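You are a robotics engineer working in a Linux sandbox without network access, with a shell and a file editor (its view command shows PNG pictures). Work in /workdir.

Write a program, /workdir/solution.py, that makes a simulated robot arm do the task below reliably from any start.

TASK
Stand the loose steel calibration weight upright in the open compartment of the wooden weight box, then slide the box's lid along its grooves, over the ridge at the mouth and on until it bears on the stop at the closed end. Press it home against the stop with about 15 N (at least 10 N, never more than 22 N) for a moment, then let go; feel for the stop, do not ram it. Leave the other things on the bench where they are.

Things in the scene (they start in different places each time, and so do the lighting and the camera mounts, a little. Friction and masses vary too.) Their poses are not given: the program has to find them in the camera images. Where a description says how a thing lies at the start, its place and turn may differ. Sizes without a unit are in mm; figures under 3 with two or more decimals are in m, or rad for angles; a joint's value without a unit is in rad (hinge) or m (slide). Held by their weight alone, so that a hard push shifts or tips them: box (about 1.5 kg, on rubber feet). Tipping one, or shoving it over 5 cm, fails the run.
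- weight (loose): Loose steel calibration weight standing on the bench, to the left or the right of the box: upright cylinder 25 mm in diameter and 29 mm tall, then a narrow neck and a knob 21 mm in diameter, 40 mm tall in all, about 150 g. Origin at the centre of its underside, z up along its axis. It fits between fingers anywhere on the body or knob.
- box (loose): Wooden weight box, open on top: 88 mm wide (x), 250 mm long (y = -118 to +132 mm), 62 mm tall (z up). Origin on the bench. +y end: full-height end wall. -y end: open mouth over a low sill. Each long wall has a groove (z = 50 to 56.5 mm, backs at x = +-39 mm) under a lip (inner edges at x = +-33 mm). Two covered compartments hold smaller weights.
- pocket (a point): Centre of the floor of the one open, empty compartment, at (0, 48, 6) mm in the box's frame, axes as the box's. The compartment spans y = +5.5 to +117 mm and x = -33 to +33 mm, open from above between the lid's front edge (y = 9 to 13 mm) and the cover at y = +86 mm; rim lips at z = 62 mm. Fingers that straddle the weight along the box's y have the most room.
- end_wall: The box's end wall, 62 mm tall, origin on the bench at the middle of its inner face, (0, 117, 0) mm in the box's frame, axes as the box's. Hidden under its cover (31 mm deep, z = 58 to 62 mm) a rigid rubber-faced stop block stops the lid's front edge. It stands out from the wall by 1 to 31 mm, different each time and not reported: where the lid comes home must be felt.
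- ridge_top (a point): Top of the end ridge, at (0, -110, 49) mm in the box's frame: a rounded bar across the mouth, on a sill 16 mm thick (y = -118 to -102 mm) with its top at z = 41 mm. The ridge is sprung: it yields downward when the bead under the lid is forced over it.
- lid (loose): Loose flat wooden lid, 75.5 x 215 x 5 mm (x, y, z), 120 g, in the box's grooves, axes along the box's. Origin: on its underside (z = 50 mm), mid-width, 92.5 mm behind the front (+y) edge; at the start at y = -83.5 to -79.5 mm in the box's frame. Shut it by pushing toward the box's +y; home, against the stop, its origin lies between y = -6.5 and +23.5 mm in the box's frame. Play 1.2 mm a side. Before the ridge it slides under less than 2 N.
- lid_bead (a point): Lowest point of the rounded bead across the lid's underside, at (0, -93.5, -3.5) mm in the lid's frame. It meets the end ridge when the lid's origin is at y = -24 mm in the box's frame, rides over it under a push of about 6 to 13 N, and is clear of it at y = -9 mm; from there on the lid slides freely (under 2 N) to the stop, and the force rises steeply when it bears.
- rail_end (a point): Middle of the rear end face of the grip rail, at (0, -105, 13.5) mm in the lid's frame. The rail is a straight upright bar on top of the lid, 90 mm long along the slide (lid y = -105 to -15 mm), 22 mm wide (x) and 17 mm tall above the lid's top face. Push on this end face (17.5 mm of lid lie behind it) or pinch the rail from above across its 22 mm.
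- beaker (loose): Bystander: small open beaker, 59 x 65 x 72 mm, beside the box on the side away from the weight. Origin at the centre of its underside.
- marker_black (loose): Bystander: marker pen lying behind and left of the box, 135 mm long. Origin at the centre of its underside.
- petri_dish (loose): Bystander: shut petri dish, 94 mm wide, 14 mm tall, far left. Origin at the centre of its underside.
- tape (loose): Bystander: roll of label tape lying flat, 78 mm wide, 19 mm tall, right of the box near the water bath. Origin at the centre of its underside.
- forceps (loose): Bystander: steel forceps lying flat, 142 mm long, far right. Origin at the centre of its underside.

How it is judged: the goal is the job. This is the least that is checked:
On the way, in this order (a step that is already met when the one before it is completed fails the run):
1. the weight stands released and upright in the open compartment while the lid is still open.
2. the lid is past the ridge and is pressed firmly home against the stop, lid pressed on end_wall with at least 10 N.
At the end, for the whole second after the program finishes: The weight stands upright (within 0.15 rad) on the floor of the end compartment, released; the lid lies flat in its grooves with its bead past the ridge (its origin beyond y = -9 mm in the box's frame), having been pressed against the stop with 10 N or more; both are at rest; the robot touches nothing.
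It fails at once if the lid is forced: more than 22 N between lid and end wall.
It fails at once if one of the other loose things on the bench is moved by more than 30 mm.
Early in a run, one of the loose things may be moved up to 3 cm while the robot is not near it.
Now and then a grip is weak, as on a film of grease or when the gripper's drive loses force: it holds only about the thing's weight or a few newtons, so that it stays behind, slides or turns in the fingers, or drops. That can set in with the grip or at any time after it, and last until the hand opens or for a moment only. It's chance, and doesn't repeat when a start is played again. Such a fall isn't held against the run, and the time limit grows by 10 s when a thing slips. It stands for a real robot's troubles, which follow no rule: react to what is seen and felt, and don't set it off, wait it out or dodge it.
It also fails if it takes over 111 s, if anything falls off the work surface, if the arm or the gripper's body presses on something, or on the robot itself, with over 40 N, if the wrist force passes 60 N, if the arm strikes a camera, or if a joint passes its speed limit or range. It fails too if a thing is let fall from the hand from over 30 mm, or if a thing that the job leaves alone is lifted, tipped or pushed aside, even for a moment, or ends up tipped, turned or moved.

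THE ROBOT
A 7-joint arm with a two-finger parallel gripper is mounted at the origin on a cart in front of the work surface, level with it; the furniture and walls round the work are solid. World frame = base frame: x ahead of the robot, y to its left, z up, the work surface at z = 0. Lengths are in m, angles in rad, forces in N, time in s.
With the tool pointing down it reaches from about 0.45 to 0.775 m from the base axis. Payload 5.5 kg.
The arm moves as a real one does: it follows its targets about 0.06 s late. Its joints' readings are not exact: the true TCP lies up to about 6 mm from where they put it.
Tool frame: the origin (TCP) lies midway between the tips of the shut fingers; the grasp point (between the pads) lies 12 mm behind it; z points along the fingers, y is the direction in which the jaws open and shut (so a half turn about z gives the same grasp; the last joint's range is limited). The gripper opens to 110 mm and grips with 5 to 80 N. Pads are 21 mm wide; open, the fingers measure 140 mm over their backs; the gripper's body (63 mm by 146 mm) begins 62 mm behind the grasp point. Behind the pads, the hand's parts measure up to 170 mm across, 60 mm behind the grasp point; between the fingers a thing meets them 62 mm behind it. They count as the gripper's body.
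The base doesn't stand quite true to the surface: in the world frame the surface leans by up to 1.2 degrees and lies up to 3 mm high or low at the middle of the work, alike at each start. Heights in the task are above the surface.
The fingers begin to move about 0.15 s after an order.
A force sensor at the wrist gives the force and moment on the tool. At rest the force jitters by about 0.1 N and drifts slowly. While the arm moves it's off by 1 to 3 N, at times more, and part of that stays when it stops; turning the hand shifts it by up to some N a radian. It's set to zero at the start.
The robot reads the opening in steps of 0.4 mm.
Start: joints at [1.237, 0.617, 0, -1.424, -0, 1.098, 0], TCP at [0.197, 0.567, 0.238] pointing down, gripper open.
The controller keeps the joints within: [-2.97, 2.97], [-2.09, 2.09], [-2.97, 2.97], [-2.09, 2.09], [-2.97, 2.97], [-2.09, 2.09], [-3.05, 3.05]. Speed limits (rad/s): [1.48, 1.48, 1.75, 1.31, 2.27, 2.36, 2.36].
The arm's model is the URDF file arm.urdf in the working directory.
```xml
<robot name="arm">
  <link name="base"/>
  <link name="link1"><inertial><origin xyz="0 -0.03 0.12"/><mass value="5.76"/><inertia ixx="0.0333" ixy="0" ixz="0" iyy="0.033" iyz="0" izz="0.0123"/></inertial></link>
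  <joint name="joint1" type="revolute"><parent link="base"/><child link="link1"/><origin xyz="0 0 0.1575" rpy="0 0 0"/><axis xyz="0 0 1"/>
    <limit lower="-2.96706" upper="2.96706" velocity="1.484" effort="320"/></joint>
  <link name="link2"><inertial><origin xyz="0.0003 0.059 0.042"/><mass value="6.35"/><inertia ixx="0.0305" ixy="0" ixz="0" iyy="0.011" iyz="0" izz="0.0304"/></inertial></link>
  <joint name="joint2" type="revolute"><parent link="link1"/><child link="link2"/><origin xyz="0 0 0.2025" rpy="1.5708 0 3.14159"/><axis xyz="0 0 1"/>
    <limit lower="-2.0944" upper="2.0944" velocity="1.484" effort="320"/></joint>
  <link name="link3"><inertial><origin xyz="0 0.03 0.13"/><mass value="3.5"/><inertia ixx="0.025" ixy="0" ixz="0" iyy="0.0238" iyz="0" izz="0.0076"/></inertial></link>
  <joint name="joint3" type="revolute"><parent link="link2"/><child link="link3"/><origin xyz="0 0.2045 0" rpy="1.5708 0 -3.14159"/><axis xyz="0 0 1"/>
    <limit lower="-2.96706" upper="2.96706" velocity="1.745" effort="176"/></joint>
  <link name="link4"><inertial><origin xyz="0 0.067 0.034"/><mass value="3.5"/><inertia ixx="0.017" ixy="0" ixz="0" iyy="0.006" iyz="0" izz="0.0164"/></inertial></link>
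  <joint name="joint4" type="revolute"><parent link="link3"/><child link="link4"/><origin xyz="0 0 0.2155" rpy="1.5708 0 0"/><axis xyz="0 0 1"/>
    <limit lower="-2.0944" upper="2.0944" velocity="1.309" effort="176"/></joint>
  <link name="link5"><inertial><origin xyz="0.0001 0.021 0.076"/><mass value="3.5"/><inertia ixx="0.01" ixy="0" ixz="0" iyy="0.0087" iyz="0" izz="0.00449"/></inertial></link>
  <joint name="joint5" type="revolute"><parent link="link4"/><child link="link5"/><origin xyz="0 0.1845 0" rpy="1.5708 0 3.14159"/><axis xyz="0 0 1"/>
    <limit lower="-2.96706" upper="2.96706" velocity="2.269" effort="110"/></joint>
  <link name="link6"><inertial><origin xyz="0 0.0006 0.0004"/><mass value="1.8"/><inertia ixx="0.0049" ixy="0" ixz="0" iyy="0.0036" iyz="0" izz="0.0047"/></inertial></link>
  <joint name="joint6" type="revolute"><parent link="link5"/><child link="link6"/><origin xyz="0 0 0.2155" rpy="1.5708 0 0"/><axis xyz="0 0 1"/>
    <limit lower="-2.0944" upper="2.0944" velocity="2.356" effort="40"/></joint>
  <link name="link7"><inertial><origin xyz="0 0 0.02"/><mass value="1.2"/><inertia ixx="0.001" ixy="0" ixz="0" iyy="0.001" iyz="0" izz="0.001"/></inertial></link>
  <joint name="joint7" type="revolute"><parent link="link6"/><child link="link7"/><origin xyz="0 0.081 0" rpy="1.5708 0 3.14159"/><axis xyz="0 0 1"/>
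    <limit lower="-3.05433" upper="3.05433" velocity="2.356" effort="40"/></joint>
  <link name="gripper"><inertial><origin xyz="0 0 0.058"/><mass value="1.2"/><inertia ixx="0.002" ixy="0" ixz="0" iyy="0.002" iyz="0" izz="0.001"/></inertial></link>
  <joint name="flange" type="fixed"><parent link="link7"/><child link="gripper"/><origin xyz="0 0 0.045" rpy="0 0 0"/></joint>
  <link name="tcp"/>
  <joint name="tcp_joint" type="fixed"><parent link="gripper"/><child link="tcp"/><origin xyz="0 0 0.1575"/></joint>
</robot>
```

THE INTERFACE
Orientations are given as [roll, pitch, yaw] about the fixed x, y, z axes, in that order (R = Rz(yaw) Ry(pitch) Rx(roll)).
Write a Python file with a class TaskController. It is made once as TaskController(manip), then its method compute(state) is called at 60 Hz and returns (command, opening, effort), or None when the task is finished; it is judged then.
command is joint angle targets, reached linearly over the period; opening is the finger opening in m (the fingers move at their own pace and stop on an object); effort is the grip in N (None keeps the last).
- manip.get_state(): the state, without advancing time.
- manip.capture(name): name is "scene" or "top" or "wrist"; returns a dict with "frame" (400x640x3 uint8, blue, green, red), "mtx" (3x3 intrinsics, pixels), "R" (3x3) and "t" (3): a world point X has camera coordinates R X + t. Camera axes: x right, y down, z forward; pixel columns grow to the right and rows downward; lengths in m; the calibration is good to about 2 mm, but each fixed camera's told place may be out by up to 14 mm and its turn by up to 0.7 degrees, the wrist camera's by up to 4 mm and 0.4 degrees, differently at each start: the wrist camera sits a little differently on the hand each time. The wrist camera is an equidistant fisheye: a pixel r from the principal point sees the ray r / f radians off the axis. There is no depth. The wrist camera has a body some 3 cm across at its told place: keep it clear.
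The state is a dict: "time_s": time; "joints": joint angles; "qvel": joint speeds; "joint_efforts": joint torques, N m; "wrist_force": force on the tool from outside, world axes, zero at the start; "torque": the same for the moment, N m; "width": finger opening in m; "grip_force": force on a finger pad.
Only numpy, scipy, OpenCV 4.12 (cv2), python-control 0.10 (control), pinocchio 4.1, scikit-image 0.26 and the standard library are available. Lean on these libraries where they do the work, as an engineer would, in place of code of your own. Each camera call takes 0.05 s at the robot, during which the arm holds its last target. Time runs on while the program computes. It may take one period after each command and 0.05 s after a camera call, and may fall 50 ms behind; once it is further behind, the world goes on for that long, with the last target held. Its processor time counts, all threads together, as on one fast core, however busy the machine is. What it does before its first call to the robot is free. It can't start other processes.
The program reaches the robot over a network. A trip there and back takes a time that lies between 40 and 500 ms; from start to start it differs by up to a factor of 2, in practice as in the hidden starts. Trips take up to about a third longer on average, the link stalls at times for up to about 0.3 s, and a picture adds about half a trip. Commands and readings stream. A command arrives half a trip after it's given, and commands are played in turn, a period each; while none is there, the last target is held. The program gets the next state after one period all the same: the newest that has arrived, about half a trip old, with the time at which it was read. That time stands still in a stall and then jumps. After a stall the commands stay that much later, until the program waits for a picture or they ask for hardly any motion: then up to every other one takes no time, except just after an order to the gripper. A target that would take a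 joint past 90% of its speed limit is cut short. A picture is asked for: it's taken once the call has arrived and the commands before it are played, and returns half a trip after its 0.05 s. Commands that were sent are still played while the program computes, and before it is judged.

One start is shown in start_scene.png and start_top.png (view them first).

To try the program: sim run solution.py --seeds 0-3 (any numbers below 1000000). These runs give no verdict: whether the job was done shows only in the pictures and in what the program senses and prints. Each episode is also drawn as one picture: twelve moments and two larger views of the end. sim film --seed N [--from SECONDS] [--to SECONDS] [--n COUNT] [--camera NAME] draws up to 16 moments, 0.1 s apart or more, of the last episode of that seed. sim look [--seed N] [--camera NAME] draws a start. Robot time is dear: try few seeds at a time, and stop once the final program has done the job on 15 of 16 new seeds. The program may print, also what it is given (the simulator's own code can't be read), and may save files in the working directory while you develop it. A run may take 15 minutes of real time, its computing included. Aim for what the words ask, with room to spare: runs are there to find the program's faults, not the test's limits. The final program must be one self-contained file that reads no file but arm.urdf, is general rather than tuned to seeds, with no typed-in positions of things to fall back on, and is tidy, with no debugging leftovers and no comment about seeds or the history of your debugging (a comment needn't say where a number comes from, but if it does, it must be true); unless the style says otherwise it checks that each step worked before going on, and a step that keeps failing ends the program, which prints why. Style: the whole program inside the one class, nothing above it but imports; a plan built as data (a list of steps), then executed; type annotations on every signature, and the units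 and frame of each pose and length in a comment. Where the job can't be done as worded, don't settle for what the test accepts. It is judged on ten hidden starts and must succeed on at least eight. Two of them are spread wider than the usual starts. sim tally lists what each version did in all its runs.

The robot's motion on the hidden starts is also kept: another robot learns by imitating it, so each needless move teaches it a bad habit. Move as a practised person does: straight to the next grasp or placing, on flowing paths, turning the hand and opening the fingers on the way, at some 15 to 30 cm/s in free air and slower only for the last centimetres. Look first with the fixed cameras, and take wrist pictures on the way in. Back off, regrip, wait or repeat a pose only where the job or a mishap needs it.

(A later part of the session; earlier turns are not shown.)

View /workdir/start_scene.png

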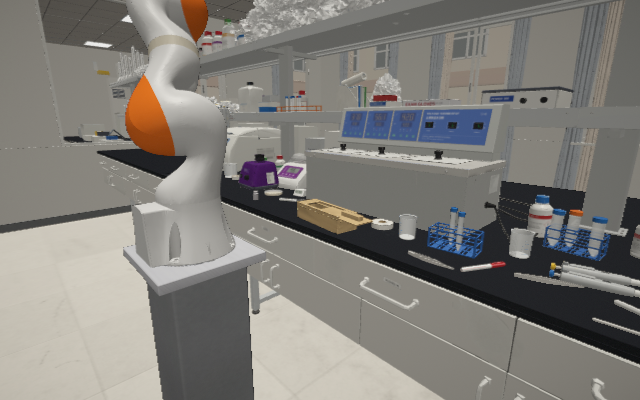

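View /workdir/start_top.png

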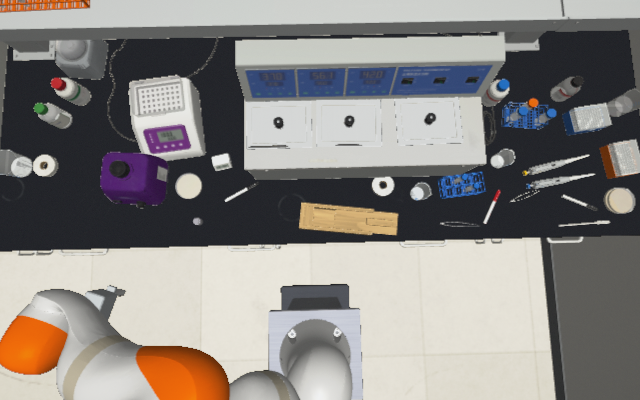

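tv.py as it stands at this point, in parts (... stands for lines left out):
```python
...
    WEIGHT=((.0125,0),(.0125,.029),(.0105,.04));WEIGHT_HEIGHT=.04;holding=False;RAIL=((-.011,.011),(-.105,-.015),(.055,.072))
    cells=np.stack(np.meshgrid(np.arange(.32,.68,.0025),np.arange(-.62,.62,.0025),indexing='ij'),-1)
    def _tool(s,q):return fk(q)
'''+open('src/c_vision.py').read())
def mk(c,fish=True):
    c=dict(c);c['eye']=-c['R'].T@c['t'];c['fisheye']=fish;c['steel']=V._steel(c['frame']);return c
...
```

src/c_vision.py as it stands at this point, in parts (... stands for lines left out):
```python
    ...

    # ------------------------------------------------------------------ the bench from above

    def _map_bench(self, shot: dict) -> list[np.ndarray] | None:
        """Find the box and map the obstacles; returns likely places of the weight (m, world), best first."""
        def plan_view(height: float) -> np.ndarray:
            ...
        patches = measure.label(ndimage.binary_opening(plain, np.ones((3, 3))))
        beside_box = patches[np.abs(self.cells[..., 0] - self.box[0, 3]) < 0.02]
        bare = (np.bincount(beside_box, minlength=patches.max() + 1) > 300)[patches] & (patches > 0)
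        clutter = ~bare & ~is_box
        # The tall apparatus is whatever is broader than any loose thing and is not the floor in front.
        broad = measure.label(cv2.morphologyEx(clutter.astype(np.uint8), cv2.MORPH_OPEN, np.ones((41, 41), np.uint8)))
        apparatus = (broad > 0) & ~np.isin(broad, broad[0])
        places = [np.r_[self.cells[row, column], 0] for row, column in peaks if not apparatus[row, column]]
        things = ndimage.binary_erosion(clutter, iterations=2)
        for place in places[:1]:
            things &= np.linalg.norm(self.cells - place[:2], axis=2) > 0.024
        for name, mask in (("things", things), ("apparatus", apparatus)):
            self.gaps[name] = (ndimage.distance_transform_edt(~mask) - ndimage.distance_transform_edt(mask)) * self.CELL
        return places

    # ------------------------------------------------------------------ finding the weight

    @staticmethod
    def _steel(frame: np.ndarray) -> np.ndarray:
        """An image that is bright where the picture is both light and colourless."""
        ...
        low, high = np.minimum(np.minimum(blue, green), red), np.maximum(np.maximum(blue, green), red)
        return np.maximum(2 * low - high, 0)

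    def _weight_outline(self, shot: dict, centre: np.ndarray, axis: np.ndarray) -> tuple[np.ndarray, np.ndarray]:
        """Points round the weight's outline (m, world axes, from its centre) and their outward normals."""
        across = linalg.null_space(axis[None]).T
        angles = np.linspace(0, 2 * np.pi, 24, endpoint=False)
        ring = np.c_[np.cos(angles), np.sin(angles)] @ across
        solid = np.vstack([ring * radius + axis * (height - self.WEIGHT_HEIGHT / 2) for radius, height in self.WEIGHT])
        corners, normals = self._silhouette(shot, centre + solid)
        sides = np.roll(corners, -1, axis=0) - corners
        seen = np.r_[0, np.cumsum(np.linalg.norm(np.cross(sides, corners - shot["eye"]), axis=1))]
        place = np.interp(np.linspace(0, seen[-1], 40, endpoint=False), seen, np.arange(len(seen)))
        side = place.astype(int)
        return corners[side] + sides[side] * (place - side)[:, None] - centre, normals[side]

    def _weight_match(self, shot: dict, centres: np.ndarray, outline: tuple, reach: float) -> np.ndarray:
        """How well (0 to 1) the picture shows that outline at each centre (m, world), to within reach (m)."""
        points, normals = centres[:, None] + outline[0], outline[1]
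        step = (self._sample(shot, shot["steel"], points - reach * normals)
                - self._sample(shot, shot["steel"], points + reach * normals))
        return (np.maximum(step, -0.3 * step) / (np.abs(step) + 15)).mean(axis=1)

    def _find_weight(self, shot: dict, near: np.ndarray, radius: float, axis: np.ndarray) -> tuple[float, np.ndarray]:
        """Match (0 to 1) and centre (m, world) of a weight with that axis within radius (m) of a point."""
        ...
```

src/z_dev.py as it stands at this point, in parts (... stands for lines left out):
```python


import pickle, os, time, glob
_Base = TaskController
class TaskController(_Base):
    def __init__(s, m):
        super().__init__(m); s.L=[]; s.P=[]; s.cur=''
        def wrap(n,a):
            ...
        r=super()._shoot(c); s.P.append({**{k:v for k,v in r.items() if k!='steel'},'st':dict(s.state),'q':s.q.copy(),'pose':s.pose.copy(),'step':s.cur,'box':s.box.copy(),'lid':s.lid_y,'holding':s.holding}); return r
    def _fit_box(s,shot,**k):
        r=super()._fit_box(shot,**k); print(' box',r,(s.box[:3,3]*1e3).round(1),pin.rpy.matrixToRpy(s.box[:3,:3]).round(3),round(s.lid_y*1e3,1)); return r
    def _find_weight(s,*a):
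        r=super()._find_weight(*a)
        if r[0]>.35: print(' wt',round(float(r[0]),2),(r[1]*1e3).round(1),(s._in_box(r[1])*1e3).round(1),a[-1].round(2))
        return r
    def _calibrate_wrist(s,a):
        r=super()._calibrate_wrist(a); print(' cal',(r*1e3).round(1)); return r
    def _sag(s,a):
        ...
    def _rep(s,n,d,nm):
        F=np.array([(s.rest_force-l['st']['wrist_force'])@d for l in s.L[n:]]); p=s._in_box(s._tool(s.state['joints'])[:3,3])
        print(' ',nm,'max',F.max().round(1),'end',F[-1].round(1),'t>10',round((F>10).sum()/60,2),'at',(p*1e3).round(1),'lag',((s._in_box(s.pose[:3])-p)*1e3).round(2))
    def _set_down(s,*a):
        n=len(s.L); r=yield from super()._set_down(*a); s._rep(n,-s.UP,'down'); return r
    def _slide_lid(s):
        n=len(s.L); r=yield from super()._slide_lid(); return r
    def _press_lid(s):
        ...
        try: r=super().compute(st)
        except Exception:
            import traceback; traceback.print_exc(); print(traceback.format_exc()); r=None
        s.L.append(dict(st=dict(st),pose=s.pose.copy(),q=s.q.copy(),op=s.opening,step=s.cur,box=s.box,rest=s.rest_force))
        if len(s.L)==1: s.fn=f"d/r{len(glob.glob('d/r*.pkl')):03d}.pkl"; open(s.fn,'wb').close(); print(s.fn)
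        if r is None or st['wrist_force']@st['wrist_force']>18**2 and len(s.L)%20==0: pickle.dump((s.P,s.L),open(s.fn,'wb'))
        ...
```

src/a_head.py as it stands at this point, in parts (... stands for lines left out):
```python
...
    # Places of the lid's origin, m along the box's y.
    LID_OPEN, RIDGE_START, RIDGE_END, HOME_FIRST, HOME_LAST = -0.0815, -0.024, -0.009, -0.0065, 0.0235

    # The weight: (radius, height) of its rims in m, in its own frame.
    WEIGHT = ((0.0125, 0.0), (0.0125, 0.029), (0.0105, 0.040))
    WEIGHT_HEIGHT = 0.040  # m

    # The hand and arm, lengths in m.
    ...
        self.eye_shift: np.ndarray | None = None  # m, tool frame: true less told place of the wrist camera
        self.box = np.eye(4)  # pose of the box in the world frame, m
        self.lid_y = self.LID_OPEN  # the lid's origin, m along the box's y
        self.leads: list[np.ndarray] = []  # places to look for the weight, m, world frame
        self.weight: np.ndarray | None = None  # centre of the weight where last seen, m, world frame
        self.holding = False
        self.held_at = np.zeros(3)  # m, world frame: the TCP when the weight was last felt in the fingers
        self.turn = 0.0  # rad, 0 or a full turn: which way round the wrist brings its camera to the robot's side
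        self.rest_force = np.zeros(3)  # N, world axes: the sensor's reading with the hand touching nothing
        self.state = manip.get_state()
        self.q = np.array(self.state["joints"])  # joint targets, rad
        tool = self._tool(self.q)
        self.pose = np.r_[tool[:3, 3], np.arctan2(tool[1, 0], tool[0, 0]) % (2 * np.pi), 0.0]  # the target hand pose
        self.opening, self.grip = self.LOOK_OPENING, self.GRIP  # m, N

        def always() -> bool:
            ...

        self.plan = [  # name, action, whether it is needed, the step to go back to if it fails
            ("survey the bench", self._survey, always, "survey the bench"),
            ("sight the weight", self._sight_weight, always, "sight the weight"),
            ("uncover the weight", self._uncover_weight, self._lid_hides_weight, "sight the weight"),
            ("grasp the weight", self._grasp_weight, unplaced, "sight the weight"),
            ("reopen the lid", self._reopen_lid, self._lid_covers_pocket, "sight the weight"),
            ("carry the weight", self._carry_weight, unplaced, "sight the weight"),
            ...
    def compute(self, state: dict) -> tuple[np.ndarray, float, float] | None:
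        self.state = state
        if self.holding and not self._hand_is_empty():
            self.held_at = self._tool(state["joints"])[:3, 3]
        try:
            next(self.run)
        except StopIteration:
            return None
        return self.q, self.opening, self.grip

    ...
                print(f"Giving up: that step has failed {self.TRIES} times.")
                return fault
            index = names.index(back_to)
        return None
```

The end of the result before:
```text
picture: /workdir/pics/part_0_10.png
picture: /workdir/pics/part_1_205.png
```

```bash
cd /workdir; cat > sp.py <<'E'
import pickle,sys
from kin import *
np.set_printoptions(precision=1,suppress=True,linewidth=150)
for f,step in zip(sys.argv[1::2],sys.argv[2::2]):
    P,L=pickle.load(open(f'd/r{int(f):03d}.pkl','rb'))
    i=max((i for i,l in enumerate(L) if l['step'].startswith(step)),key=lambda i:np.linalg.norm(L[i]['st']['wrist_force']-L[i]['rest']));print(f,step)
    for l in L[i-8:i+9:2]:s=l['st'];print(f"  {s['time_s']:.3f}",fk(s['joints'])[:3,3]*1e3,s['wrist_force']-l['rest'],s['qvel']*10,round(s['width']*1e3,1))
E
python sp.py 1 carry 7 carry 9 sight 5 sight
```

View /workdir/pics/part_0_10.png

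```text
1 carry
  7.400 [ 572.8 -313.   109.9] [ 0.8 -3.3 -0.1] [ 2.4 -3.4 -0.2 -4.9 -0.8 -1.2  2.6] 24.3
  7.442 [ 569.8 -304.8  111.4] [-3.2  7.6  0.9] [ 2.2 -2.6  0.1 -4.3 -0.6 -1.1  2.1] 24.3
  7.475 [ 568.5 -300.4  111.7] [-1.   7.5 -0.7] [ 0.8 -0.8  0.1 -1.5 -0.2 -0.4  0.7] 24.3
  7.508 [ 568.1 -299.1  111.8] [ 4.6 -3.5 -2.1] [ 0.5 -0.5 -0.3 -1.  -0.2 -0.7  0.6] 24.3
  7.533 [ 567.2 -297.5  111.9] [  4.3 -11.8  -1.8] [ 1.7 -1.9 -0.4 -3.5 -0.5 -1.7  2. ] 24.3
  7.567 [ 564.7 -292.   112. ] [ 1.4 -6.2 -1.6] [ 3.  -3.  -0.3 -5.7 -0.8 -2.3  3.2] 24.3
  7.608 [ 560.8 -281.5  112. ] [-0.3 -1.1 -1.2] [ 3.6 -3.3 -0.2 -6.4 -0.8 -2.5  3.6] 24.3
  7.642 [ 557.6 -272.5  111.9] [-0.1 -0.4 -1.2] [ 3.8 -3.3 -0.3 -6.4 -0.8 -2.5  3.8] 24.3
  7.675 [ 554.3 -263.5  112. ] [-0.3 -1.1 -1.4] [ 3.9 -3.2 -0.4 -6.3 -0.8 -2.5  3.9] 24.3
7 carry
  14.925 [454.2 -93.3 112.8] [-0.7 -1.  -2.1] [10.4  0.2 -5.6 -0.9  5.1  0.   1.4] 24.3
  14.958 [454.8 -86.1 112.7] [ 0.1 11.4 -2. ] [ 4.9  0.1 -2.4 -0.4  2.4  0.1  0.6] 24.3
  14.992 [455.1 -83.3 112.6] [-0.1  4.2 -1.8] [ 1.3  0.  -0.8 -0.1  0.5 -0.   0.1] 24.3
  15.025 [455.1 -83.  112.6] [-0.   0.6 -1.6] [ 0.2  0.  -0.3 -0.   0.1 -0.   0. ] 24.3
  15.058 [455.1 -82.2 112.7] [ -1.  -14.6  -1. ] [ 4.2  0.2 -2.9 -0.3  2.2  0.   0.5] 24.3
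  15.092 [455.6 -77.3 112.6] [-0.2 -7.8  0.8] [ 8.5  0.4 -5.  -0.5  4.5  0.3  1. ] 24.3
  15.600 [459.2 -35.9 112.1] [-0.   0.1 -0.1] [-0. -0. -0.  0.  0.  0. -0.] 24.3
  15.633 [459.2 -35.9 112.1] [0.  0.2 0.2] [-0. -0. -0. -0.  0.  0. -0.] 24.3
  15.667 [459.2 -35.9 112.1] [ 0.   0.2 -0. ] [-0. -0. -0.  0.  0. -0. -0.] 24.3
9 sight
  0.908 [210.  530.1 233.1] [-0.1  1.3 -0.8] [-3.3 -3.5 -0.  -6.6  0.2 -2.5  9.6] 80.3
  0.908 [210.  530.1 233.1] [-0.1  1.3 -0.8] [-3.3 -3.5 -0.  -6.6  0.2 -2.5  9.6] 80.3
  0.908 [210.  530.1 233.1] [-0.1  1.3 -0.8] [-3.3 -3.5 -0.  -6.6  0.2 -2.5  9.6] 80.3
  0.908 [210.  530.1 233.1] [-0.1  1.3 -0.8] [-3.3 -3.5 -0.  -6.6  0.2 -2.5  9.6] 80.3
  1.058 [224.2 492.  228.6] [  6.1 -11.2  -1.2] [-2.3 -2.  -0.2 -3.7  0.2 -1.2  5.3] 79.9
  1.108 [225.8 488.  228.2] [ 1.5 -3.  -0.5] [-0.3 -0.3  0.1 -0.4  0.1 -0.3  0.7] 79.9
  1.133 [225.9 488.  228.3] [ 0.4 -0.6 -0.1] [-0.  -0.   0.1 -0.1  0.  -0.1  0.2] 79.9
  1.167 [225.8 487.6 228.2] [-4.4 10.2  1.1] [-0.8 -0.8  0.3 -1.5  0.2 -0.8  2.7] 79.9
  1.208 [227.6 482.  227.5] [-3.3  6.5 -0.2] [-3.2 -2.6  0.  -5.   0.4 -1.9  7.7] 79.9
5 sight
  1.792 [332.3 525.3 188. ] [-3.1 -0.3  1.2] [-0.2  0.1  0.2  0.1 -0.1 -0.1 -2.3] 79.9
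  1.792 [332.3 525.3 188. ] [-3.1 -0.3  1.2] [-0.2  0.1  0.2  0.1 -0.1 -0.1 -2.3] 79.9
  2.042 [368.  514.5 175. ] [ 1.6 -0.   0.2] [ -2.4   1.3  -0.    0.6  -0.3  -1.6 -16.9] 79.9
  2.075 [373.3 512.8 173. ] [ 0.6 -0.7 -0.1] [ -2.4   1.3   0.    0.7  -0.2  -1.6 -16.9] 79.9
  2.108 [377.9 511.3 171.3] [ 6.7 -2.6 -2.9] [-1.5  0.8 -0.2  0.4 -0.1 -0.9 -9.5] 79.9
  2.142 [380.1 510.4 170.6] [ 3.6 -2.2 -0.8] [-0.5  0.3  0.   0.1 -0.  -0.2 -3.2] 79.9
  2.175 [381.7 510.1 169.9] [-5.9  1.6  1.6] [ -1.3   0.7   0.2   0.5  -0.   -1.  -10.3] 79.9
  2.208 [385.2 509.3 168.7] [-3.2  1.9  1.2] [ -2.1   1.1   0.    0.7  -0.   -1.5 -15.2] 79.9
  2.242 [390.1 507.9 166.9] [-0.8 -0.1 -1.3] [ -2.4   1.3  -0.    0.7   0.   -1.6 -16.6] 79.9
```

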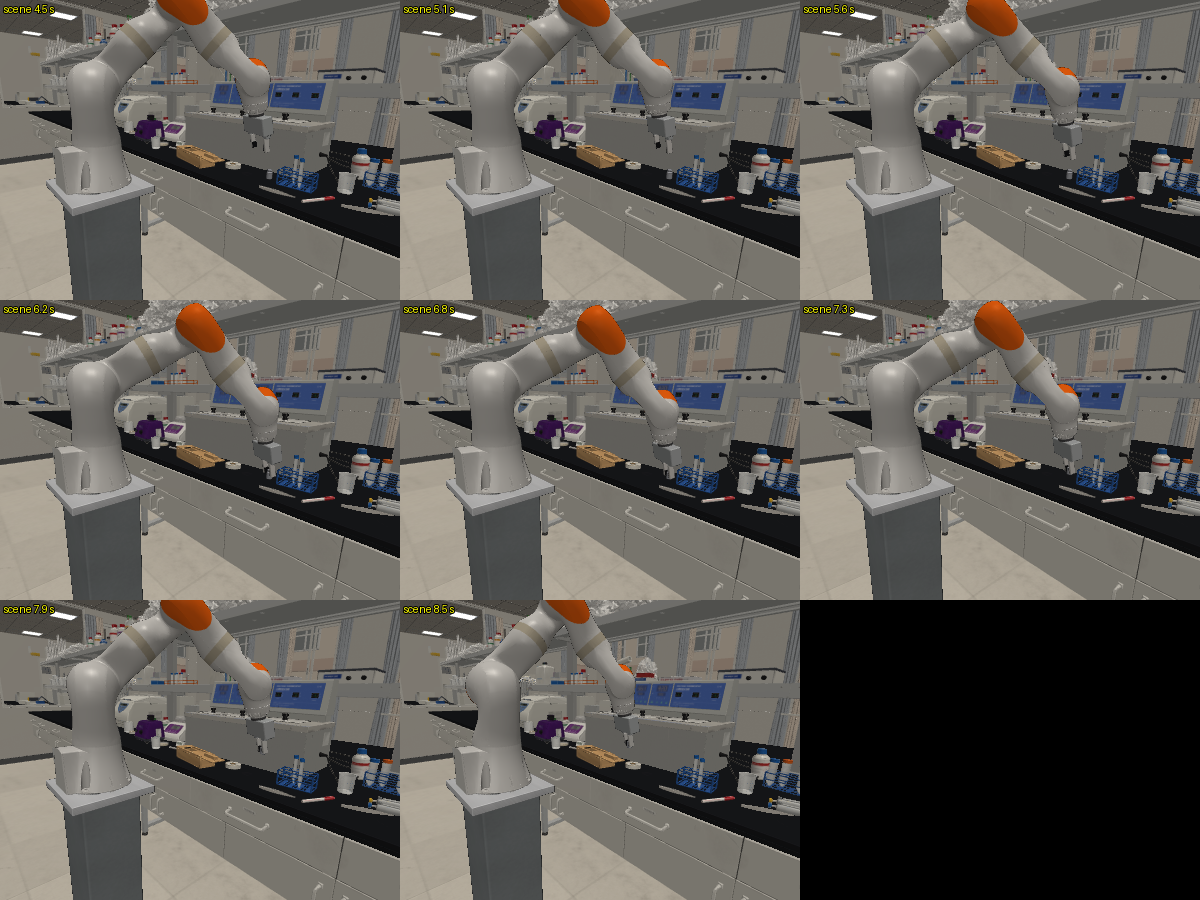

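```bash
cd /workdir; python - <<'E'
def rep(start,end,new):
    global s
    a=s.index(start);b=s.index(end,a) if end else len(s);s=s[:a]+new+s[b:]
def sub(a,b):
    global s
    assert a in s,a
    s=s.replace(a,b)
# ---------------- vision
s=open('src/c_vision.py').read()
rep('    def _weight_outline','    def _weight_match','''    def _weight_outline(self, shot: dict, centre: np.ndarray, axis: np.ndarray) -> tuple[np.ndarray, np.ndarray]:
        """Points round the weight's outline (m, world axes, from its centre) and their outward normals."""
        angles = np.linspace(0, 2 * np.pi, 24, endpoint=False)
        ring = np.c_[np.cos(angles), np.sin(angles)] @ linalg.null_space(axis[None]).T
        solids = [np.vstack([centre + ring * radius + axis * (height - self.WEIGHT_HEIGHT / 2) for height in heights])
                  for radius, heights in (self.BODY, self.KNOB)]
        points, normals = [], []
        for solid, other, count in ((*solids, 32), (*solids[::-1], 20)):
            corners, outward = self._silhouette(shot, solid)
            sides = np.roll(corners, -1, axis=0) - corners
            seen = np.r_[0, np.cumsum(np.linalg.norm(np.cross(sides, corners - shot["eye"]), axis=1))]
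            place = np.interp(np.linspace(0, seen[-1], count, endpoint=False), seen, np.arange(len(seen)))
            side = place.astype(int)
            rim = corners[side] + sides[side] * (place - side)[:, None]
            visible = self._outside(shot, rim - shot["eye"], [other]) > 0
            points.append(rim[visible] - centre)
            normals.append(outward[side[visible]])
        return np.vstack(points), np.vstack(normals)

''')
rep('    def _find_weight','    def _sag','''    def _find_weight(self, shot: dict, feet: list[np.ndarray], toppled: bool) -> tuple[np.ndarray, np.ndarray] | None:
        """Centre (m, world) and axis of the weight, sought round the given points of the surface (m, world)."""
        axes = [self.UP]
        if toppled:
            axes += [np.array([np.cos(angle), np.sin(angle), 0]) for angle in np.radians(np.arange(0, 360, 15))]
        span = np.linspace(-self.PATCH / 2, self.PATCH / 2, 25)
        patch = np.stack(np.meshgrid(span, span, [0.0]), axis=-1).reshape(-1, 3)
        rough = []
        for foot, axis in itertools.product(feet, axes):
            middle = foot + self.UP * self._centre_height(axis)
            matches = self._weight_match(shot, middle + patch, self._weight_outline(shot, middle, axis), 0.002)
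            rough.append((matches.max() + 0.05 * axis[2], middle + patch[matches.argmax()], axis))
        rough.sort(key=lambda guess: -guess[0])
        fits = [(*self._fit_weight(shot, centre, axis), axis) for _, centre, axis in rough[:5 if toppled else 2]]
        match, centre, axis = max(fits, key=lambda fit: fit[0] + 0.05 * fit[2][2])
        return (centre, axis) if match > 0.6 else None

    def _fit_weight(self, shot: dict, guess: np.ndarray, axis: np.ndarray) -> tuple[float, np.ndarray]:
        """Match (0 to 1) and centre (m, world) of the weight's outline, refined from a guess at the centre."""
        outline = self._weight_outline(shot, guess, axis)
        sight = (guess - shot["eye"]) / np.linalg.norm(guess - shot["eye"])
        basis = np.array([(1, 0, 0), (0, 1, 0), 5 * sight])  # depth changes the outline least

        def score(move: np.ndarray) -> float:
            return self._weight_match(shot, (guess + move @ basis)[None], outline, 0.0006)[0] - 500 * move[2] ** 2

        centre = guess + self._climb(score, np.zeros(3)) @ basis
        return self._weight_match(shot, centre[None], outline, 0.0012)[0], centre

    def _centre_height(self, axis: np.ndarray) -> float:
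        """Height (m) of the weight's centre above what it rests on, standing or lying."""
        return self.WEIGHT_HEIGHT / 2 if axis[2] else self.BODY[0]

''')
sub("    def _weight_match(self, shot: dict, centres: np.ndarray, outline: tuple, reach: float) -> np.ndarray:","    def _weight_match(self, shot: dict, centres: np.ndarray, outline: tuple[np.ndarray, np.ndarray],\n                      reach: float) -> np.ndarray:")
# split the map into three parts
rep('    def _map_bench','    # ------------------------------------------------------------------ finding the weight','''    def _plan_view(self, shot: dict, height: float) -> np.ndarray:
        """The picture laid on the map's cells at a height in m."""
        return self._sample(shot, shot["frame"], np.dstack([self.cells, np.full(self.cells.shape[:2], height)]))

    def _find_box(self, shot: dict) -> bool:
        """Sets self.box from a top picture; the closed end is the one to the robot's left."""
        spots = self.cells[self._largest(self._wood(self._plan_view(shot, self.LID[2][1])))]
        if len(spots) * self.CELL ** 2 < 0.015:
            return False
        along = np.linalg.eigh(np.cov(spots.T))[1][:, 1]
        along *= np.sign(along[1])
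        origin = spots.mean(axis=0) - along * (self.CASE[1][1] + self.lid_y + self.LID[1][0]) / 2
        self.box = pin.SE3(pin.rpy.rpyToMatrix(0, 0, np.arctan2(-along[0], along[1])), np.r_[origin, 0]).homogeneous
        return self._fit_box(shot)

    def _find_discs(self, shot: dict) -> list[np.ndarray]:
        """Places (m, world) where a top picture shows a light disc of the weight's size, clearest first."""
        view = self._plan_view(shot, 0.025)
        bench = cv2.morphologyEx(view.max(axis=2), cv2.MORPH_OPEN, np.ones((41, 41), np.uint8))
        steel = np.maximum(self._steel(view) - bench, 0)
        steel[ndimage.binary_dilation(self._largest(self._wood(view)), iterations=2)] = 0

        def circle(radius: float, count: int) -> list[np.ndarray]:
            angles = np.arange(count) * 2 * np.pi / count
            steps = np.rint(np.c_[np.cos(angles), np.sin(angles)] * radius / self.CELL).astype(int)
            return [np.roll(steel, step, axis=(0, 1)) for step in steps]

        inside = np.sort(circle(0.008, 8) + [steel], axis=0)[1]
        around = np.sort(circle(0.022, 20), axis=0)[-3]
        score = cv2.blur((inside - around) / (inside + around + 30), (3, 3)) * (self.gaps["apparatus"] > 0)
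        peaks = feature.peak_local_max(score, min_distance=8, threshold_abs=0.5, num_peaks=4, exclude_border=10)
        return [np.r_[self.cells[row, column], 0] for row, column in peaks]

    def _map_obstacles(self, shot: dict) -> None:
        """Fills self.gaps from a top picture: whatever is neither bare bench nor box is in the way."""
        view = cv2.GaussianBlur(self._plan_view(shot, 0.0), (3, 3), 0)
        is_box = ndimage.binary_dilation(self._largest(self._wood(view)), iterations=4)
        smooth = cv2.morphologyEx(view, cv2.MORPH_GRADIENT, np.ones((3, 3), np.uint8)).max(axis=2) < 10
        plain = smooth & (view.max(axis=2) < 130) & (cv2.subtract(view[..., 0], view[..., 1]) < 12)
        patches = measure.label(ndimage.binary_opening(plain, np.ones((3, 3))))
        beside_box = patches[np.abs(self.cells[..., 0] - self.box[0, 3]) < 0.02]
        bare = (np.bincount(beside_box, minlength=patches.max() + 1) > 300)[patches] & (patches > 0)
        self.clutter = ~bare & ~is_box
        # The tall apparatus is whatever is broader than any loose thing and is not the floor in front.
        broad = measure.label(ndimage.grey_opening(self.clutter, size=41))
        self.gaps["apparatus"] = self._gap_map((broad > 0) & ~np.isin(broad, broad[0]))

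    def _gap_map(self, mask: np.ndarray) -> np.ndarray:
        """Distance (m) from each cell to the cells of a mask; negative inside."""
        return (ndimage.distance_transform_edt(~mask) - ndimage.distance_transform_edt(mask)) * self.CELL

''')
# obstacles take the weight's place into account
sub('''        self.clutter = ~bare & ~is_box
        # The tall apparatus is whatever is broader than any loose thing and is not the floor in front.
        broad = measure.label(ndimage.grey_opening(self.clutter, size=41))
        self.gaps["apparatus"] = self._gap_map((broad > 0) & ~np.isin(broad, broad[0]))

    def _gap_map(self, mask: np.ndarray) -> np.ndarray:
        """Distance (m) from each cell to the cells of a mask; negative inside."""
        return (ndimage.distance_transform_edt(~mask) - ndimage.distance_transform_edt(mask)) * self.CELL
''','''        clutter = ~bare & ~is_box
        # The tall apparatus is whatever is broader than any loose thing and is not the floor in front.
        broad = measure.label(cv2.morphologyEx(clutter.astype(np.uint8), cv2.MORPH_OPEN, np.ones((41, 41), np.uint8)))
        self.gaps["apparatus"] = self._gap_map((broad > 0) & ~np.isin(broad, broad[0]))
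        things = ndimage.binary_erosion(clutter, iterations=2)
        discs = self._find_discs(shot)
        for weight in discs[:1]:
            things &= np.linalg.norm(self.cells - weight[:2], axis=2) > 0.024
        self.gaps["things"] = self._gap_map(things)
        return discs

    def _gap_map(self, mask: np.ndarray) -> np.ndarray:
        """Distance (m) from each cell to the cells of a mask; negative inside."""
        return (ndimage.distance_transform_edt(~mask) - ndimage.distance_transform_edt(mask)) * self.CELL
''')
sub('''    def _map_obstacles(self, shot: dict) -> None:
        """Fills self.gaps from a top picture: whatever is neither bare bench nor box is in the way."""''','''    def _map_bench(self, shot: dict) -> list[np.ndarray]:
        """Fills self.gaps with all that is neither bare bench, box nor weight; returns the discs of _find_discs."""''')
open('src/c_vision.py','w').write(s)

# ---------------- head
s=open('src/a_head.py').read()
rep('    # The weight: (radius','    WEIGHT_HEIGHT','''    # The weight's two cylinders: radius and (bottom, top) in m, in its own frame.
    BODY, KNOB = (0.0125, (0.0, 0.029)), (0.0105, (0.033, 0.040))
''')
sub("    UP = np","    PATCH = 0.07  # m, side of a square of bench searched at a time in a wrist picture\n    UP = np")
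rep('        self.leads: list','        self.holding = False','''        self.foot = np.zeros(3)  # m, world frame: the point under the weight, seen or expected
        self.axis: np.ndarray | None = None  # the weight's axis in world axes; None while it has not been sighted
        self.ruled_out: list[np.ndarray] = []  # m, world frame: places where the weight was looked for in vain
        self.dropped = False  # whether the weight may have fallen, and so may lie or be on the box
''')
sub("        self.opening, self.grip =","        self.home = self.pose  # from here the arm hides nothing from the top camera\n        self.opening, self.grip =")
sub('''self._sight_weight, always, "sight the weight"),''','''self._sight_weight, always, "survey the bench"),''')
sub('''self._lid_hides_weight, "sight the weight"),
''','''self._lid_hides_weight, "survey the bench"),
            ("right the weight", self._right_weight, self._weight_lies, "sight the weight"),
''')
sub('''        self.held_at = np.zeros(3)  # m, world frame: the TCP when the weight was last felt in the fingers
''','')
sub('''            self.held_at = self._tool(state["joints"])[:3, 3]
''','''            self.foot = self._on_box(*self._in_box(self._tool(state["joints"])[:3, 3])[:2], 0)
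''')
open('src/a_head.py','w').write(s)

# ---------------- steps
s=open('src/b_steps.py').read()
rep('    def _survey','    def _reopen_lid','''    def _survey(self) -> Step:
        """Finds the box, the weight and the obstacles from above."""
        if self.pose is not self.home:
            yield from self._move(*self._rise(self.LOOK_HEIGHT), (self.home, self.FAST))
        shot = self._shoot("top")
        if not self._find_box(shot):
            return "the top camera shows no box"
        discs = self._find_discs(shot) if self.gaps else self._map_bench(shot)
        discs = [disc for disc in discs if all(np.linalg.norm(disc - place) > 0.02 for place in self.ruled_out)]
        hidden = self._pocket() if self.dropped else self._on_box(0, self.LID_OPEN + self.RAIL[1][0], 0)
        self.foot = discs[0] if discs else hidden
        sites = (self.foot, self._pocket(), self._on_box(0, self.lid_y + self.LID[1][0], 0))
        self.turn = min((2 * np.pi, 0.0), key=lambda turn: sum(
            self._overturn(site, turn + self._box_yaw()) ** 2 for site in sites) - 0.01 * turn)
        return None

    def _sight_weight(self) -> Step:
        """Hovers where the weight is expected and finds it in a wrist picture."""
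        expected, self.holding, self.axis = self.foot, False, None
        pose = self._grasp_pose(expected)
        pose[:3] += (-0.015, 0, self.LOOK_HEIGHT - self.GRASP_HEIGHT)
        legs = self._rise(self.CLEAR_HEIGHT)
        yield from self._move(*legs, (pose, self.FAST), opening=self.LOOK_OPENING, after=len(legs))
        shot = self._shoot("wrist")
        if self._box_gap(expected[:2]) < (0.2 if self.dropped else 0.09):
            self._fit_box(shot)
        steps = (-1, 0, 1) if self.dropped else (-0.5, 0.5)
        feet = [expected + self.PATCH * np.array([x, y, 0]) for x, y in itertools.product(steps, steps)]
        if self.dropped:
            feet += [foot + self.UP * self.LID[2][1] for foot in feet if self._box_gap(foot[:2]) < self.PATCH / 2]
        if self._spot_weight(shot, feet, self.dropped):
            if not self.dropped and not self.map_shift.any():
                self.map_shift = (self.foot - expected)[:2]
        elif not self._lid_hides_weight():
            self.ruled_out.append(expected)
            return "it is not where it was expected"
        return None

    def _uncover_weight(self) -> Step:
        """Slides the lid up to the ridge, off a weight that stands under or hard by its overhang."""
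        target = self.RIDGE_START - 0.004
        yield from self._move(*self._legs_to_rail(), (self._push_pose(target), self.NEAR / 2),
                              (self._push_pose(target - 0.005), self.SLOW), opening=0.0)
        self.lid_y = target
        return (yield from self._sight_weight())

    def _right_weight(self) -> Step:
        """Stands a toppled weight up in a clear spot: grips it leaning one way and sets it down leaning the other."""
        heading = np.arctan2(self.axis[1], self.axis[0])
        turn = (heading - self._box_yaw() + np.pi / 2) % np.pi - np.pi / 2
        hold = 0.014  # m from the weight's underside, along its axis
        place = self.foot + self.axis * (hold - self.WEIGHT_HEIGHT / 2) + self.UP * 0.005
        poses, cost = self._postures(place, turn + np.pi * np.arange(-1, 2), 0.0)
        pose = poses[cost.argmin()]
        if self._blocked(pose, self.RELEASE_OPENING, 0.0):
            return "it lies too close to the box for the fingers"
        lean = -np.pi / 4 * np.sign(np.cos(pose[3] - heading))  # towards the knob
        self.opening = self.RELEASE_OPENING if self._blocked(pose, self.GRASP_OPENING, 0.002) else self.GRASP_OPENING
        if not (yield from self._grip_at(pose, *self._legs_down_to(pose))):
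            return "the fingers did not close on its body"
        spot = self._clear_spot() + (0, 0, 0, 0, pose[4])
        fault = yield from self._set_down(self._raised(spot, 0.005), *self._rise(self.CARRY_HEIGHT),
                                          (self._raised(spot, self.CARRY_HEIGHT), self.FAST))
        if fault:
            return fault
        lying, standing = np.r_[spot[:4], lean], np.r_[spot[:4], -lean]
        if not (yield from self._grip_at(self._raised(lying, self.BODY[0]), (self._raised(spot, 0.014), self.SLOW))):
            return "the fingers did not close on its body"
        fault = yield from self._set_down(self._raised(standing, hold), (self._raised(lying, 0.035), self.NEAR),
                                          (self._raised(standing, 0.035), self.NEAR))
        if fault:
            return fault
        yield from self._move((self._raised(standing, 0.05), self.NEAR),
                              (self._raised(spot, self.CLEAR_HEIGHT), self.NEAR), opening=self.GRASP_OPENING)
        fault = yield from self._sight_weight()
        return fault or ("it still lies" if self._weight_lies() else None)

    def _grasp_weight(self) -> Step:
        """Comes down round the weight and grips its body."""
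        pose = self._grasp_pose(self.foot)
        self.opening = self.GRASP_OPENING
        if not (yield from self._grip_at(pose, *self._legs_down_to(pose))):
            return "the fingers did not close firmly on its body"
        return None

''')
sub("self.WEIGHT[0][0]","self.BODY[0]")
sub('''        if self._hand_is_empty():
            return (yield from self._lose_weight())
        self.lid_y = self.LID_OPEN
        return None
''','''        self.lid_y = np.clip(self._in_box(self.pose[:3])[1] - end + self.LID_OPEN, self.LID_OPEN, self.lid_y) \\
            if self._in_box(self.pose[:3])[2] < height + 0.005 else self.lid_y
        return self._check_hold()
''')
rep('        self.lid_y = np.clip(self._in_box(self.pose[:3])[1] - end','        return self._check_hold()','''        _, y, z = self._in_box(self.pose[:3])
        if z < height + 0.005:
            self.lid_y = min(self.LID_OPEN + y - end, self.lid_y)
''')
sub('''        if self._hand_is_empty():
            return (yield from self._lose_weight())
        return None
''','''        return self._check_hold()
''')
rep('    def _stand_weight','    def _slide_lid','''    def _stand_weight(self) -> Step:
        """Lowers the weight until it meets the compartment's floor, lets go, and looks at it on the way out."""
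        shot = self._shoot("wrist")
        if not self._fit_box(shot):
            return "the box is not where it was expected"
        if self._lid_covers_pocket():
            return "the lid is in the way"
        pose = self._raised(self._stand_pose(), self._sag(shot))
        fault = yield from self._set_down(pose, (self._raised(pose, 0.075), self.NEAR))
        if fault:
            return fault
        view = np.r_[self._on_box(0, 0, self.CLEAR_HEIGHT + 0.008), self.pose[3:]]
        yield from self._move(*self._rise(self.CLEAR_HEIGHT), (view, self.FAST), opening=0.0, after=1)
        shot = self._shoot("wrist")
        self._fit_box(shot)
        if not (self._spot_weight(shot, [self._pocket()], True) and self._weight_is_placed()):
            self.dropped = True
            return "it is not seen standing in the compartment"
        return None

''')
rep('        yield from self._move(*legs, opening=0.0, until=lambda','        return None','''
        def jammed() -> bool:
            low = self._in_box(self._tool(self.state["joints"])[:3, 3])[2] < self.RAIL[2][1]
            return low and self._force(self.box[:3, 1]) > 24

        yield from self._move(*legs, opening=0.0, until=jammed)
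        if jammed():
            return (yield from self._recheck_lid("it jams"))
''')
sub("held > 0.5","held > 0.7")
rep('    def _set_down','    # ----','''    def _grip_at(self, pose: np.ndarray, *approach: Leg) -> Generator[None, None, bool]:
        """Moves to a hand pose and grips the weight's body there; grips anew if the grip is felt to be weak."""
        def firm() -> bool:
            return self.state["grip_force"] > self.GRIP / 2

        yield from self._move(*approach, (pose, self.SLOW))
        for _ in range(2):
            self.opening, self.grip = 0.0, self.GRIP
            yield from self._wait(1.2, lambda: firm() or self._hand_is_empty())
            self.holding = firm() and abs(self.state["width"] - 2 * self.BODY[0]) < 0.002
            if self.holding:
                return True
            missed = self._hand_is_empty()
            yield from self._let_go()
            if missed:
                break
        self.dropped = True
        return False

    def _set_down(self, pose: np.ndarray, *approach: Leg) -> Step:
        """Lowers the held weight to the hand pose at which it should land, makes sure it has, and lets go.

        The grip is eased for the last centimetre, so that the pads give way if the weight lands early.
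        """
        def landed() -> bool:
            return self._force(-self.UP) > 3.5

        yield from self._move(*approach, (self._raised(pose, 0.014), self.NEAR), (self._raised(pose, 0.003), self.SLOW),
                              (self._raised(pose, -0.0015), self.SLOW / 3),
                              grip=self.LIGHT_GRIP, after=len(approach) + 1, until=self._hand_is_empty)
        for _ in range(5):
            yield from self._wait(1.0, lambda: landed() or self._has_arrived())
            if landed() or self._hand_is_empty():
                break
            yield from self._move((self._raised(self.pose, -0.002), self.SLOW), until=landed)
        fault = self._check_hold()
        if not fault:
            yield from self._let_go()
        return fault

    def _let_go(self) -> Step:
        """Opens the fingers a little and waits until they are off the weight."""
        self.opening, self.holding = self.RELEASE_OPENING, False
        yield from self._wait(2.0, lambda: self.state["width"] > self.RELEASE_OPENING - 0.005)

    def _check_hold(self) -> str | None:
        """The fault to report if the weight has left the fingers."""
        if not self._hand_is_empty():
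            return None
        self.holding, self.dropped = False, True
        return "it slipped from the fingers"

    def _spot_weight(self, shot: dict, feet: list[np.ndarray], toppled: bool) -> bool:
        """Sets self.foot and self.axis from a wrist picture; False if it does not show the weight near those feet."""
        found = self._find_weight(shot, feet, toppled)
        if found is None:
            return False
        centre, self.axis = found
        if toppled and self._box_gap(centre[:2]) < 0:  # the box's heights tell depth better than the outline's size
            sight = centre - shot["eye"]
            rise = self._box_top(centre[:2]) + self._centre_height(self.axis) - self._in_box(centre)[2]
            centre = centre + sight * rise / sight[2]
        self.foot = centre - self.UP * self._centre_height(self.axis)
        return True

''')
rep('    def _let_go(self, opening','    def _has_arrived','')
rep('    def _weight_is_placed','    def _lid_covers_pocket','''    def _weight_lies(self) -> bool:
        return self.axis is not None and not self.axis[2]

    def _weight_is_placed(self) -> bool:
        x, y, z = self._in_box(self.foot)
        inside = abs(x) < self.POCKET[0][1] and self.POCKET[1][0] < y < self.POCKET[1][1] and z < self.LID[2][0] / 2
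        return inside and not self.holding and self.axis is not None and not self._weight_lies()

    def _lid_hides_weight(self) -> bool:
        """Whether the weight is out of sight under the open lid, or the lid leaves the fingers no room beside it."""
        _, y, z = self._in_box(self.foot)
        if self._lid_covers_pocket() or y > self.CASE[1][0] or z > self.LID[2][0] / 2:
            return False
        gap = self._box_gap(self.foot[:2])
        if self.axis is None:
            return gap < 0.03
        return gap < self.BODY[0] + 0.003 or self._blocked(self._grasp_pose(self.foot), self.GRASP_OPENING, 0.003)

''')
rep('    def _overhang','    # ----','')
sub('''    def _crowding(''','''    def _box_top(self, points: np.ndarray) -> np.ndarray:
        """Height (m above the bench) of the box's topmost surface at world points (..., 2)."""
        x, y = np.moveaxis((points - self.box[:2, 3]) @ self.box[:2, :2], -1, 0)
        top = np.zeros_like(x)
        trough = (self.POCKET[0], (self.CASE[1][0], self.POCKET[1][1]), (0.0, self.POCKET[2][0]))
        for extent, shift in ((self.CASE, 0.0), (trough, 0.0), (self.LID, self.lid_y), (self.RAIL, self.lid_y)):
            over = (np.abs(x) < extent[0][1]) & (y - shift > extent[1][0]) & (y - shift < extent[1][1])
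            top = np.where(over, extent[2][1] if extent is trough else np.maximum(top, extent[2][1]), top)
        return top

    def _blocked(self, poses: np.ndarray, opening: float, margin: float) -> np.ndarray:
        """Whether the box is within margin (m) of the fingers at an opening (m) in hand poses."""
        fingers = self._footprint(poses, self.FINGER_WIDTH / 2 + margin, opening / 2 + self.FINGER_THICKNESS + margin, 0)
        top = self._box_top(fingers).max(axis=-1)
        return (top > 0.01) & (top > self._in_box(poses[..., :3])[..., 2])

    def _crowding(''')
sub('''        if self._box_gap(foot[None, :2])[0] > 0:
            cost += 3 * (np.maximum(0.008 - self._box_gap(fingers).min(axis=1), 0) / 0.004) ** 2
        return poses[cost.argmin()]
''','''        for margin, price in ((0.007, 1), (0.005, 2), (0.003, 4), (0.001, 8), (-0.002, 30)):
            cost += price * self._blocked(poses, self.GRASP_OPENING, margin)
        return poses[cost.argmin()]

    def _clear_spot(self) -> np.ndarray:
        """A hand pose on the bench, jaws across it, with room for the hand to lean far to both sides."""
        places = self.cells[48:88:6, ::8].reshape(-1, 2)
        yaws = np.where(places[:, 1] > 0, 1.5 * np.pi, 0.5 * np.pi)
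        poses = np.c_[places, np.zeros(len(places)), yaws, np.zeros(len(places))]
        cost = np.linalg.norm(places - self.pose[:2], axis=1)
        cost += 3 * self._crowding("things", self._footprint(poses, 0.03, 0.04, 0.0), 0.01)
        cost += 0.2 * self._crowding("things", self._footprint(poses, 0.1, 0.05, 0.0), 0.0).clip(max=5)
        for half_x, half_y in ((0.04, 0.073), (0.11, 0.073), (0.17, 0.03)):  # what the leaning hand sweeps low down
            swept = self._footprint(poses, half_x, half_y, 0.0)
            cost += self._crowding("apparatus", swept, 0.01)
            cost += (np.maximum(0.01 - self._box_gap(swept).min(axis=1), 0) / 0.005) ** 2
        pose = poses[cost.argmin()]
        return self._raised(pose, -self._in_box(pose[:3])[2])
''')
sub('''    def _legs_to_rail(''','''    def _legs_down_to(self, pose: np.ndarray) -> list[Leg]:
        """The way from the hover to just above a grasp: across while above the box, then straight down."""
        above = max(self.CLEAR_HEIGHT - 0.006 - self._in_box(pose[:3])[2], 0.05)
        return [(self._raised(pose, above), self.NEAR), (self._raised(pose, 0.012), self.NEAR)]

    def _legs_to_rail(''')
rep('    def _move(','    def _wait(','''    def _move(self, *legs: Leg, opening: float | None = None, grip: float | None = None, after: int = 0,
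              until: Callable[[], bool] | None = None) -> Step:
        """Runs through the legs in one flowing move, or stops where it is if until() comes true.

        A new opening (m) or grip (N) is ordered once the given number of legs is done.
        """
        path, starts = self._path(legs)
        window = np.hanning(25) / np.hanning(25).sum()  # a moving average rounds the corners and eases the ends
        padded = np.pad(path, ((len(window) // 2,) * 2, (0, 0)), mode="edge")
        for tick, pose in enumerate(ndimage.convolve1d(padded, window, axis=0, mode="nearest")[2:-1]):
            if tick == starts[after]:
                self.opening = self.opening if opening is None else opening
                self.grip = self.grip if grip is None else grip
            if until is not None and until():
                break
            yield from self._go(pose)

''')
open('src/b_steps.py','w').write(s)

s=open('src/z_dev.py').read()
rep('    def _find_weight','    def _calibrate','''    def _fit_weight(s,*a):
        r=super()._fit_weight(*a); s.fits.append((round(float(r[0]),2),'U' if a[-1][2] else round(float(np.degrees(np.arctan2(a[-1][1],a[-1][0]))))));return r
    def _spot_weight(s,*a):
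        s.fits=[];t=time.process_time();r=super()._spot_weight(*a);print(' wt',r,s.fits,(s.foot*1e3).round(1),(s._in_box(s.foot)*1e3).round(1),round(time.process_time()-t,2));return r
''')
sub("        s.L.append(dict(","""        if r is not None and DROP:
            k=sum(l['step'].startswith(DROP[0]) for l in s.L)
            if DROP[1]<=k<DROP[1]+DROP[2] and s.cur.startswith(DROP[0]): r=(r[0],0.029,r[2])
        s.L.append(dict(""")
sub("_Base = TaskController","_Base = TaskController\nDROP=None\nnp.set_printoptions(suppress=True)")
open('src/z_dev.py','w').write(s)
E
sh build.sh; cat > rw.py <<'E'
import sys,pickle,glob,time,solution,itertools
from kin import *
np.set_printoptions(precision=1,suppress=True,linewidth=170)
d=pickle.load(open('d/p0.pkl','rb'))
class Mp:
    def get_state(s):return dict(d['st'])
class C(solution.TaskController):
    def _fit_weight(s,*a):
        r=super()._fit_weight(*a); s.fits.append((round(float(r[0]),2),'U' if a[-1][2] else round(float(np.degrees(np.arctan2(a[-1][1],a[-1][0]))))));return r
c=C(Mp())
for f in sorted(glob.glob('d/r*.pkl')):
    try:P,L=pickle.load(open(f,'rb'))
    except EOFError:continue
    for p in P[1:]:
        if not p['fisheye']:continue
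        p['steel']=c._steel(p['frame']);c.q,c.state,c.holding,c.lid_y,c.box,c.pose=p['q'],p['st'],p['holding'],p['lid'],p['box'].copy(),p['pose'];c.fits=[];t=time.time()
        if p['holding']:continue
        if p['step'].startswith('stand'):c._fit_box(p);r=c._spot_weight(p,[c._pocket()],True);o=c._in_box(c.foot)
        else:
            e=np.r_[p['pose'][:2]+[.015,0],p['pose'][2]-.125];top=len(sys.argv)>1;st=(-1,0,1) if top else(-.5,.5)
            r=c._spot_weight(p,[e+.07*np.array([x,y,0]) for x,y in itertools.product(st,st)],top);o=(c.foot-P[-1]['box'][:3,3])@P[-1]['box'][:3,:3]
        print(f[3:6],p['step'][:5],r,c.fits,o*1e3,round(time.time()-t,2))
E
python rw.py; python rw.py t | grep -v stand
```

```text
000 sight True [(0.8, 'U'), (0.43, 'U')] [148.9 312.4   2.5] 0.02
000 stand True [(0.77, 'U'), (0.51, 90), (0.54, 45), (0.48, 60), (0.48, -90)] [ 1.5 48.6  5.9] 0.16
001 sight True [(0.83, 'U'), (0.83, 'U')] [ 123.7 -328.6   -3.2] 0.02
001 stand True [(0.7, 'U'), (0.59, 30), (0.59, 15), (0.52, 45), (0.53, -135)] [ 1.5 48.5  5.9] 0.12
002 sight True [(0.79, 'U'), (0.79, 'U')] [ 14.1 285.3  -0.4] 0.02
002 stand True [(0.74, 'U'), (0.51, 60), (0.48, 0), (0.5, 45), (0.44, -135)] [ 0.7 49.4  6. ] 0.13
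003 sight True [(0.78, 'U'), (0.78, 'U')] [-76.4 422.2  -1.5] 0.02
003 stand True [(0.79, 'U'), (0.52, 45), (0.53, -165), (0.5, 30), (0.48, -135)] [-1.1 48.6  6. ] 0.12
004 sight True [(0.84, 'U'), (0.84, 'U')] [  85.8 -243.9   -2. ] 0.02
004 stand True [(0.81, 'U'), (0.52, 0), (0.55, -165), (0.55, 15), (0.46, 45)] [-0.  50.4  6. ] 0.12
005 sight True [(0.87, 'U'), (0.42, 'U')] [-41.6 476.3  -1.1] 0.02
005 stand True [(0.87, 'U'), (0.61, -165), (0.58, 180), (0.57, 15), (0.59, 0)] [ 0.7 49.   6. ] 0.12
006 sight True [(0.83, 'U'), (0.83, 'U')] [ 34.3 174.5   2.1] 0.02
006 stand True [(0.78, 'U'), (0.54, 15), (0.56, 30), (0.5, 0), (0.53, 45)] [ 1.5 49.8  5.9] 0.13
007 sight False [(0.51, 'U'), (0.32, 'U')] [ 44.1 240.6   4.9] 0.02
007 uncov True [(0.82, 'U'), (0.82, 'U')] [ -12.7 -185.8    0.8] 0.02
007 stand True [(0.77, 'U'), (0.49, 60), (0.5, 30), (0.52, -150), (0.5, 15)] [ 0.4 51.6  5.9] 0.14
008 sight True [(0.82, 'U'), (0.44, 'U')] [   8.4 -202.4   -6.4] 0.02
008 uncov True [(0.85, 'U'), (0.85, 'U')] [   7.3 -202.6   -3.6] 0.02
008 stand True [(0.76, 'U'), (0.45, -120), (0.47, 15), (0.52, 30), (0.47, 45)] [-0.3 48.6  5.9] 0.13
009 sight True [(0.84, 'U'), (0.84, 'U')] [ 153.4 -368.1   -4.7] 0.02
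009 stand True [(0.7, 'U'), (0.63, 180), (0.64, 0), (0.59, -165), (0.61, 15)] [ 0.4 47.9  5.9] 0.12
000 sight True [(0.8, 'U'), (0.8, 'U'), (0.57, 0), (0.48, 'U'), (0.47, 'U')] [149.3 312.3   1.8] 0.74
001 sight True [(0.83, 'U'), (0.61, -15), (0.61, 165), (0.55, 'U'), (0.51, -135)] [ 123.7 -328.6   -3.2] 0.63
002 sight True [(0.79, 'U'), (0.48, 'U'), (0.43, 'U'), (0.46, 180), (0.49, -30)] [ 14.3 285.2  -0.8] 0.63
003 sight True [(0.78, 'U'), (0.5, 'U'), (0.47, 180), (0.43, 'U'), (0.51, -30)] [-76.8 422.3  -0.4] 0.68
004 sight True [(0.84, 'U'), (0.6, 'U'), (0.64, 0), (0.62, 180), (0.64, 30)] [  85.8 -243.9   -2. ] 0.68
005 sight True [(0.87, 'U'), (0.57, -135), (0.56, 45), (0.55, -120), (0.54, 60)] [-41.6 476.3  -1.1] 0.64
006 sight True [(0.83, 'U'), (0.5, -15), (0.55, 0), (0.48, 15), (0.55, 180)] [ 34.3 174.5   2.1] 0.61
007 sight False [(0.47, 'U'), (0.49, 90), (0.48, -150), (0.51, 'U'), (0.49, -90)] [ 44.1 240.6   4.9] 0.61
007 uncov True [(0.82, 'U'), (0.51, 'U'), (0.48, 150), (0.51, 120), (0.49, -60)] [ -12.7 -185.8    0.8] 0.62
008 sight True [(0.82, 'U'), (0.53, 'U'), (0.59, 75), (0.56, -75), (0.54, -105)] [  -1.9 -228.    50.8] 0.63
008 uncov True [(0.85, 'U'), (0.6, 180), (0.55, 'U'), (0.61, -30), (0.62, 150)] [   7.3 -202.6   -3.6] 0.7
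009 sight True [(0.84, 'U'), (0.74, -30), (0.72, -45), (0.74, 150), (0.72, 135)] [ 153.4 -368.1   -4.7] 0.64
```

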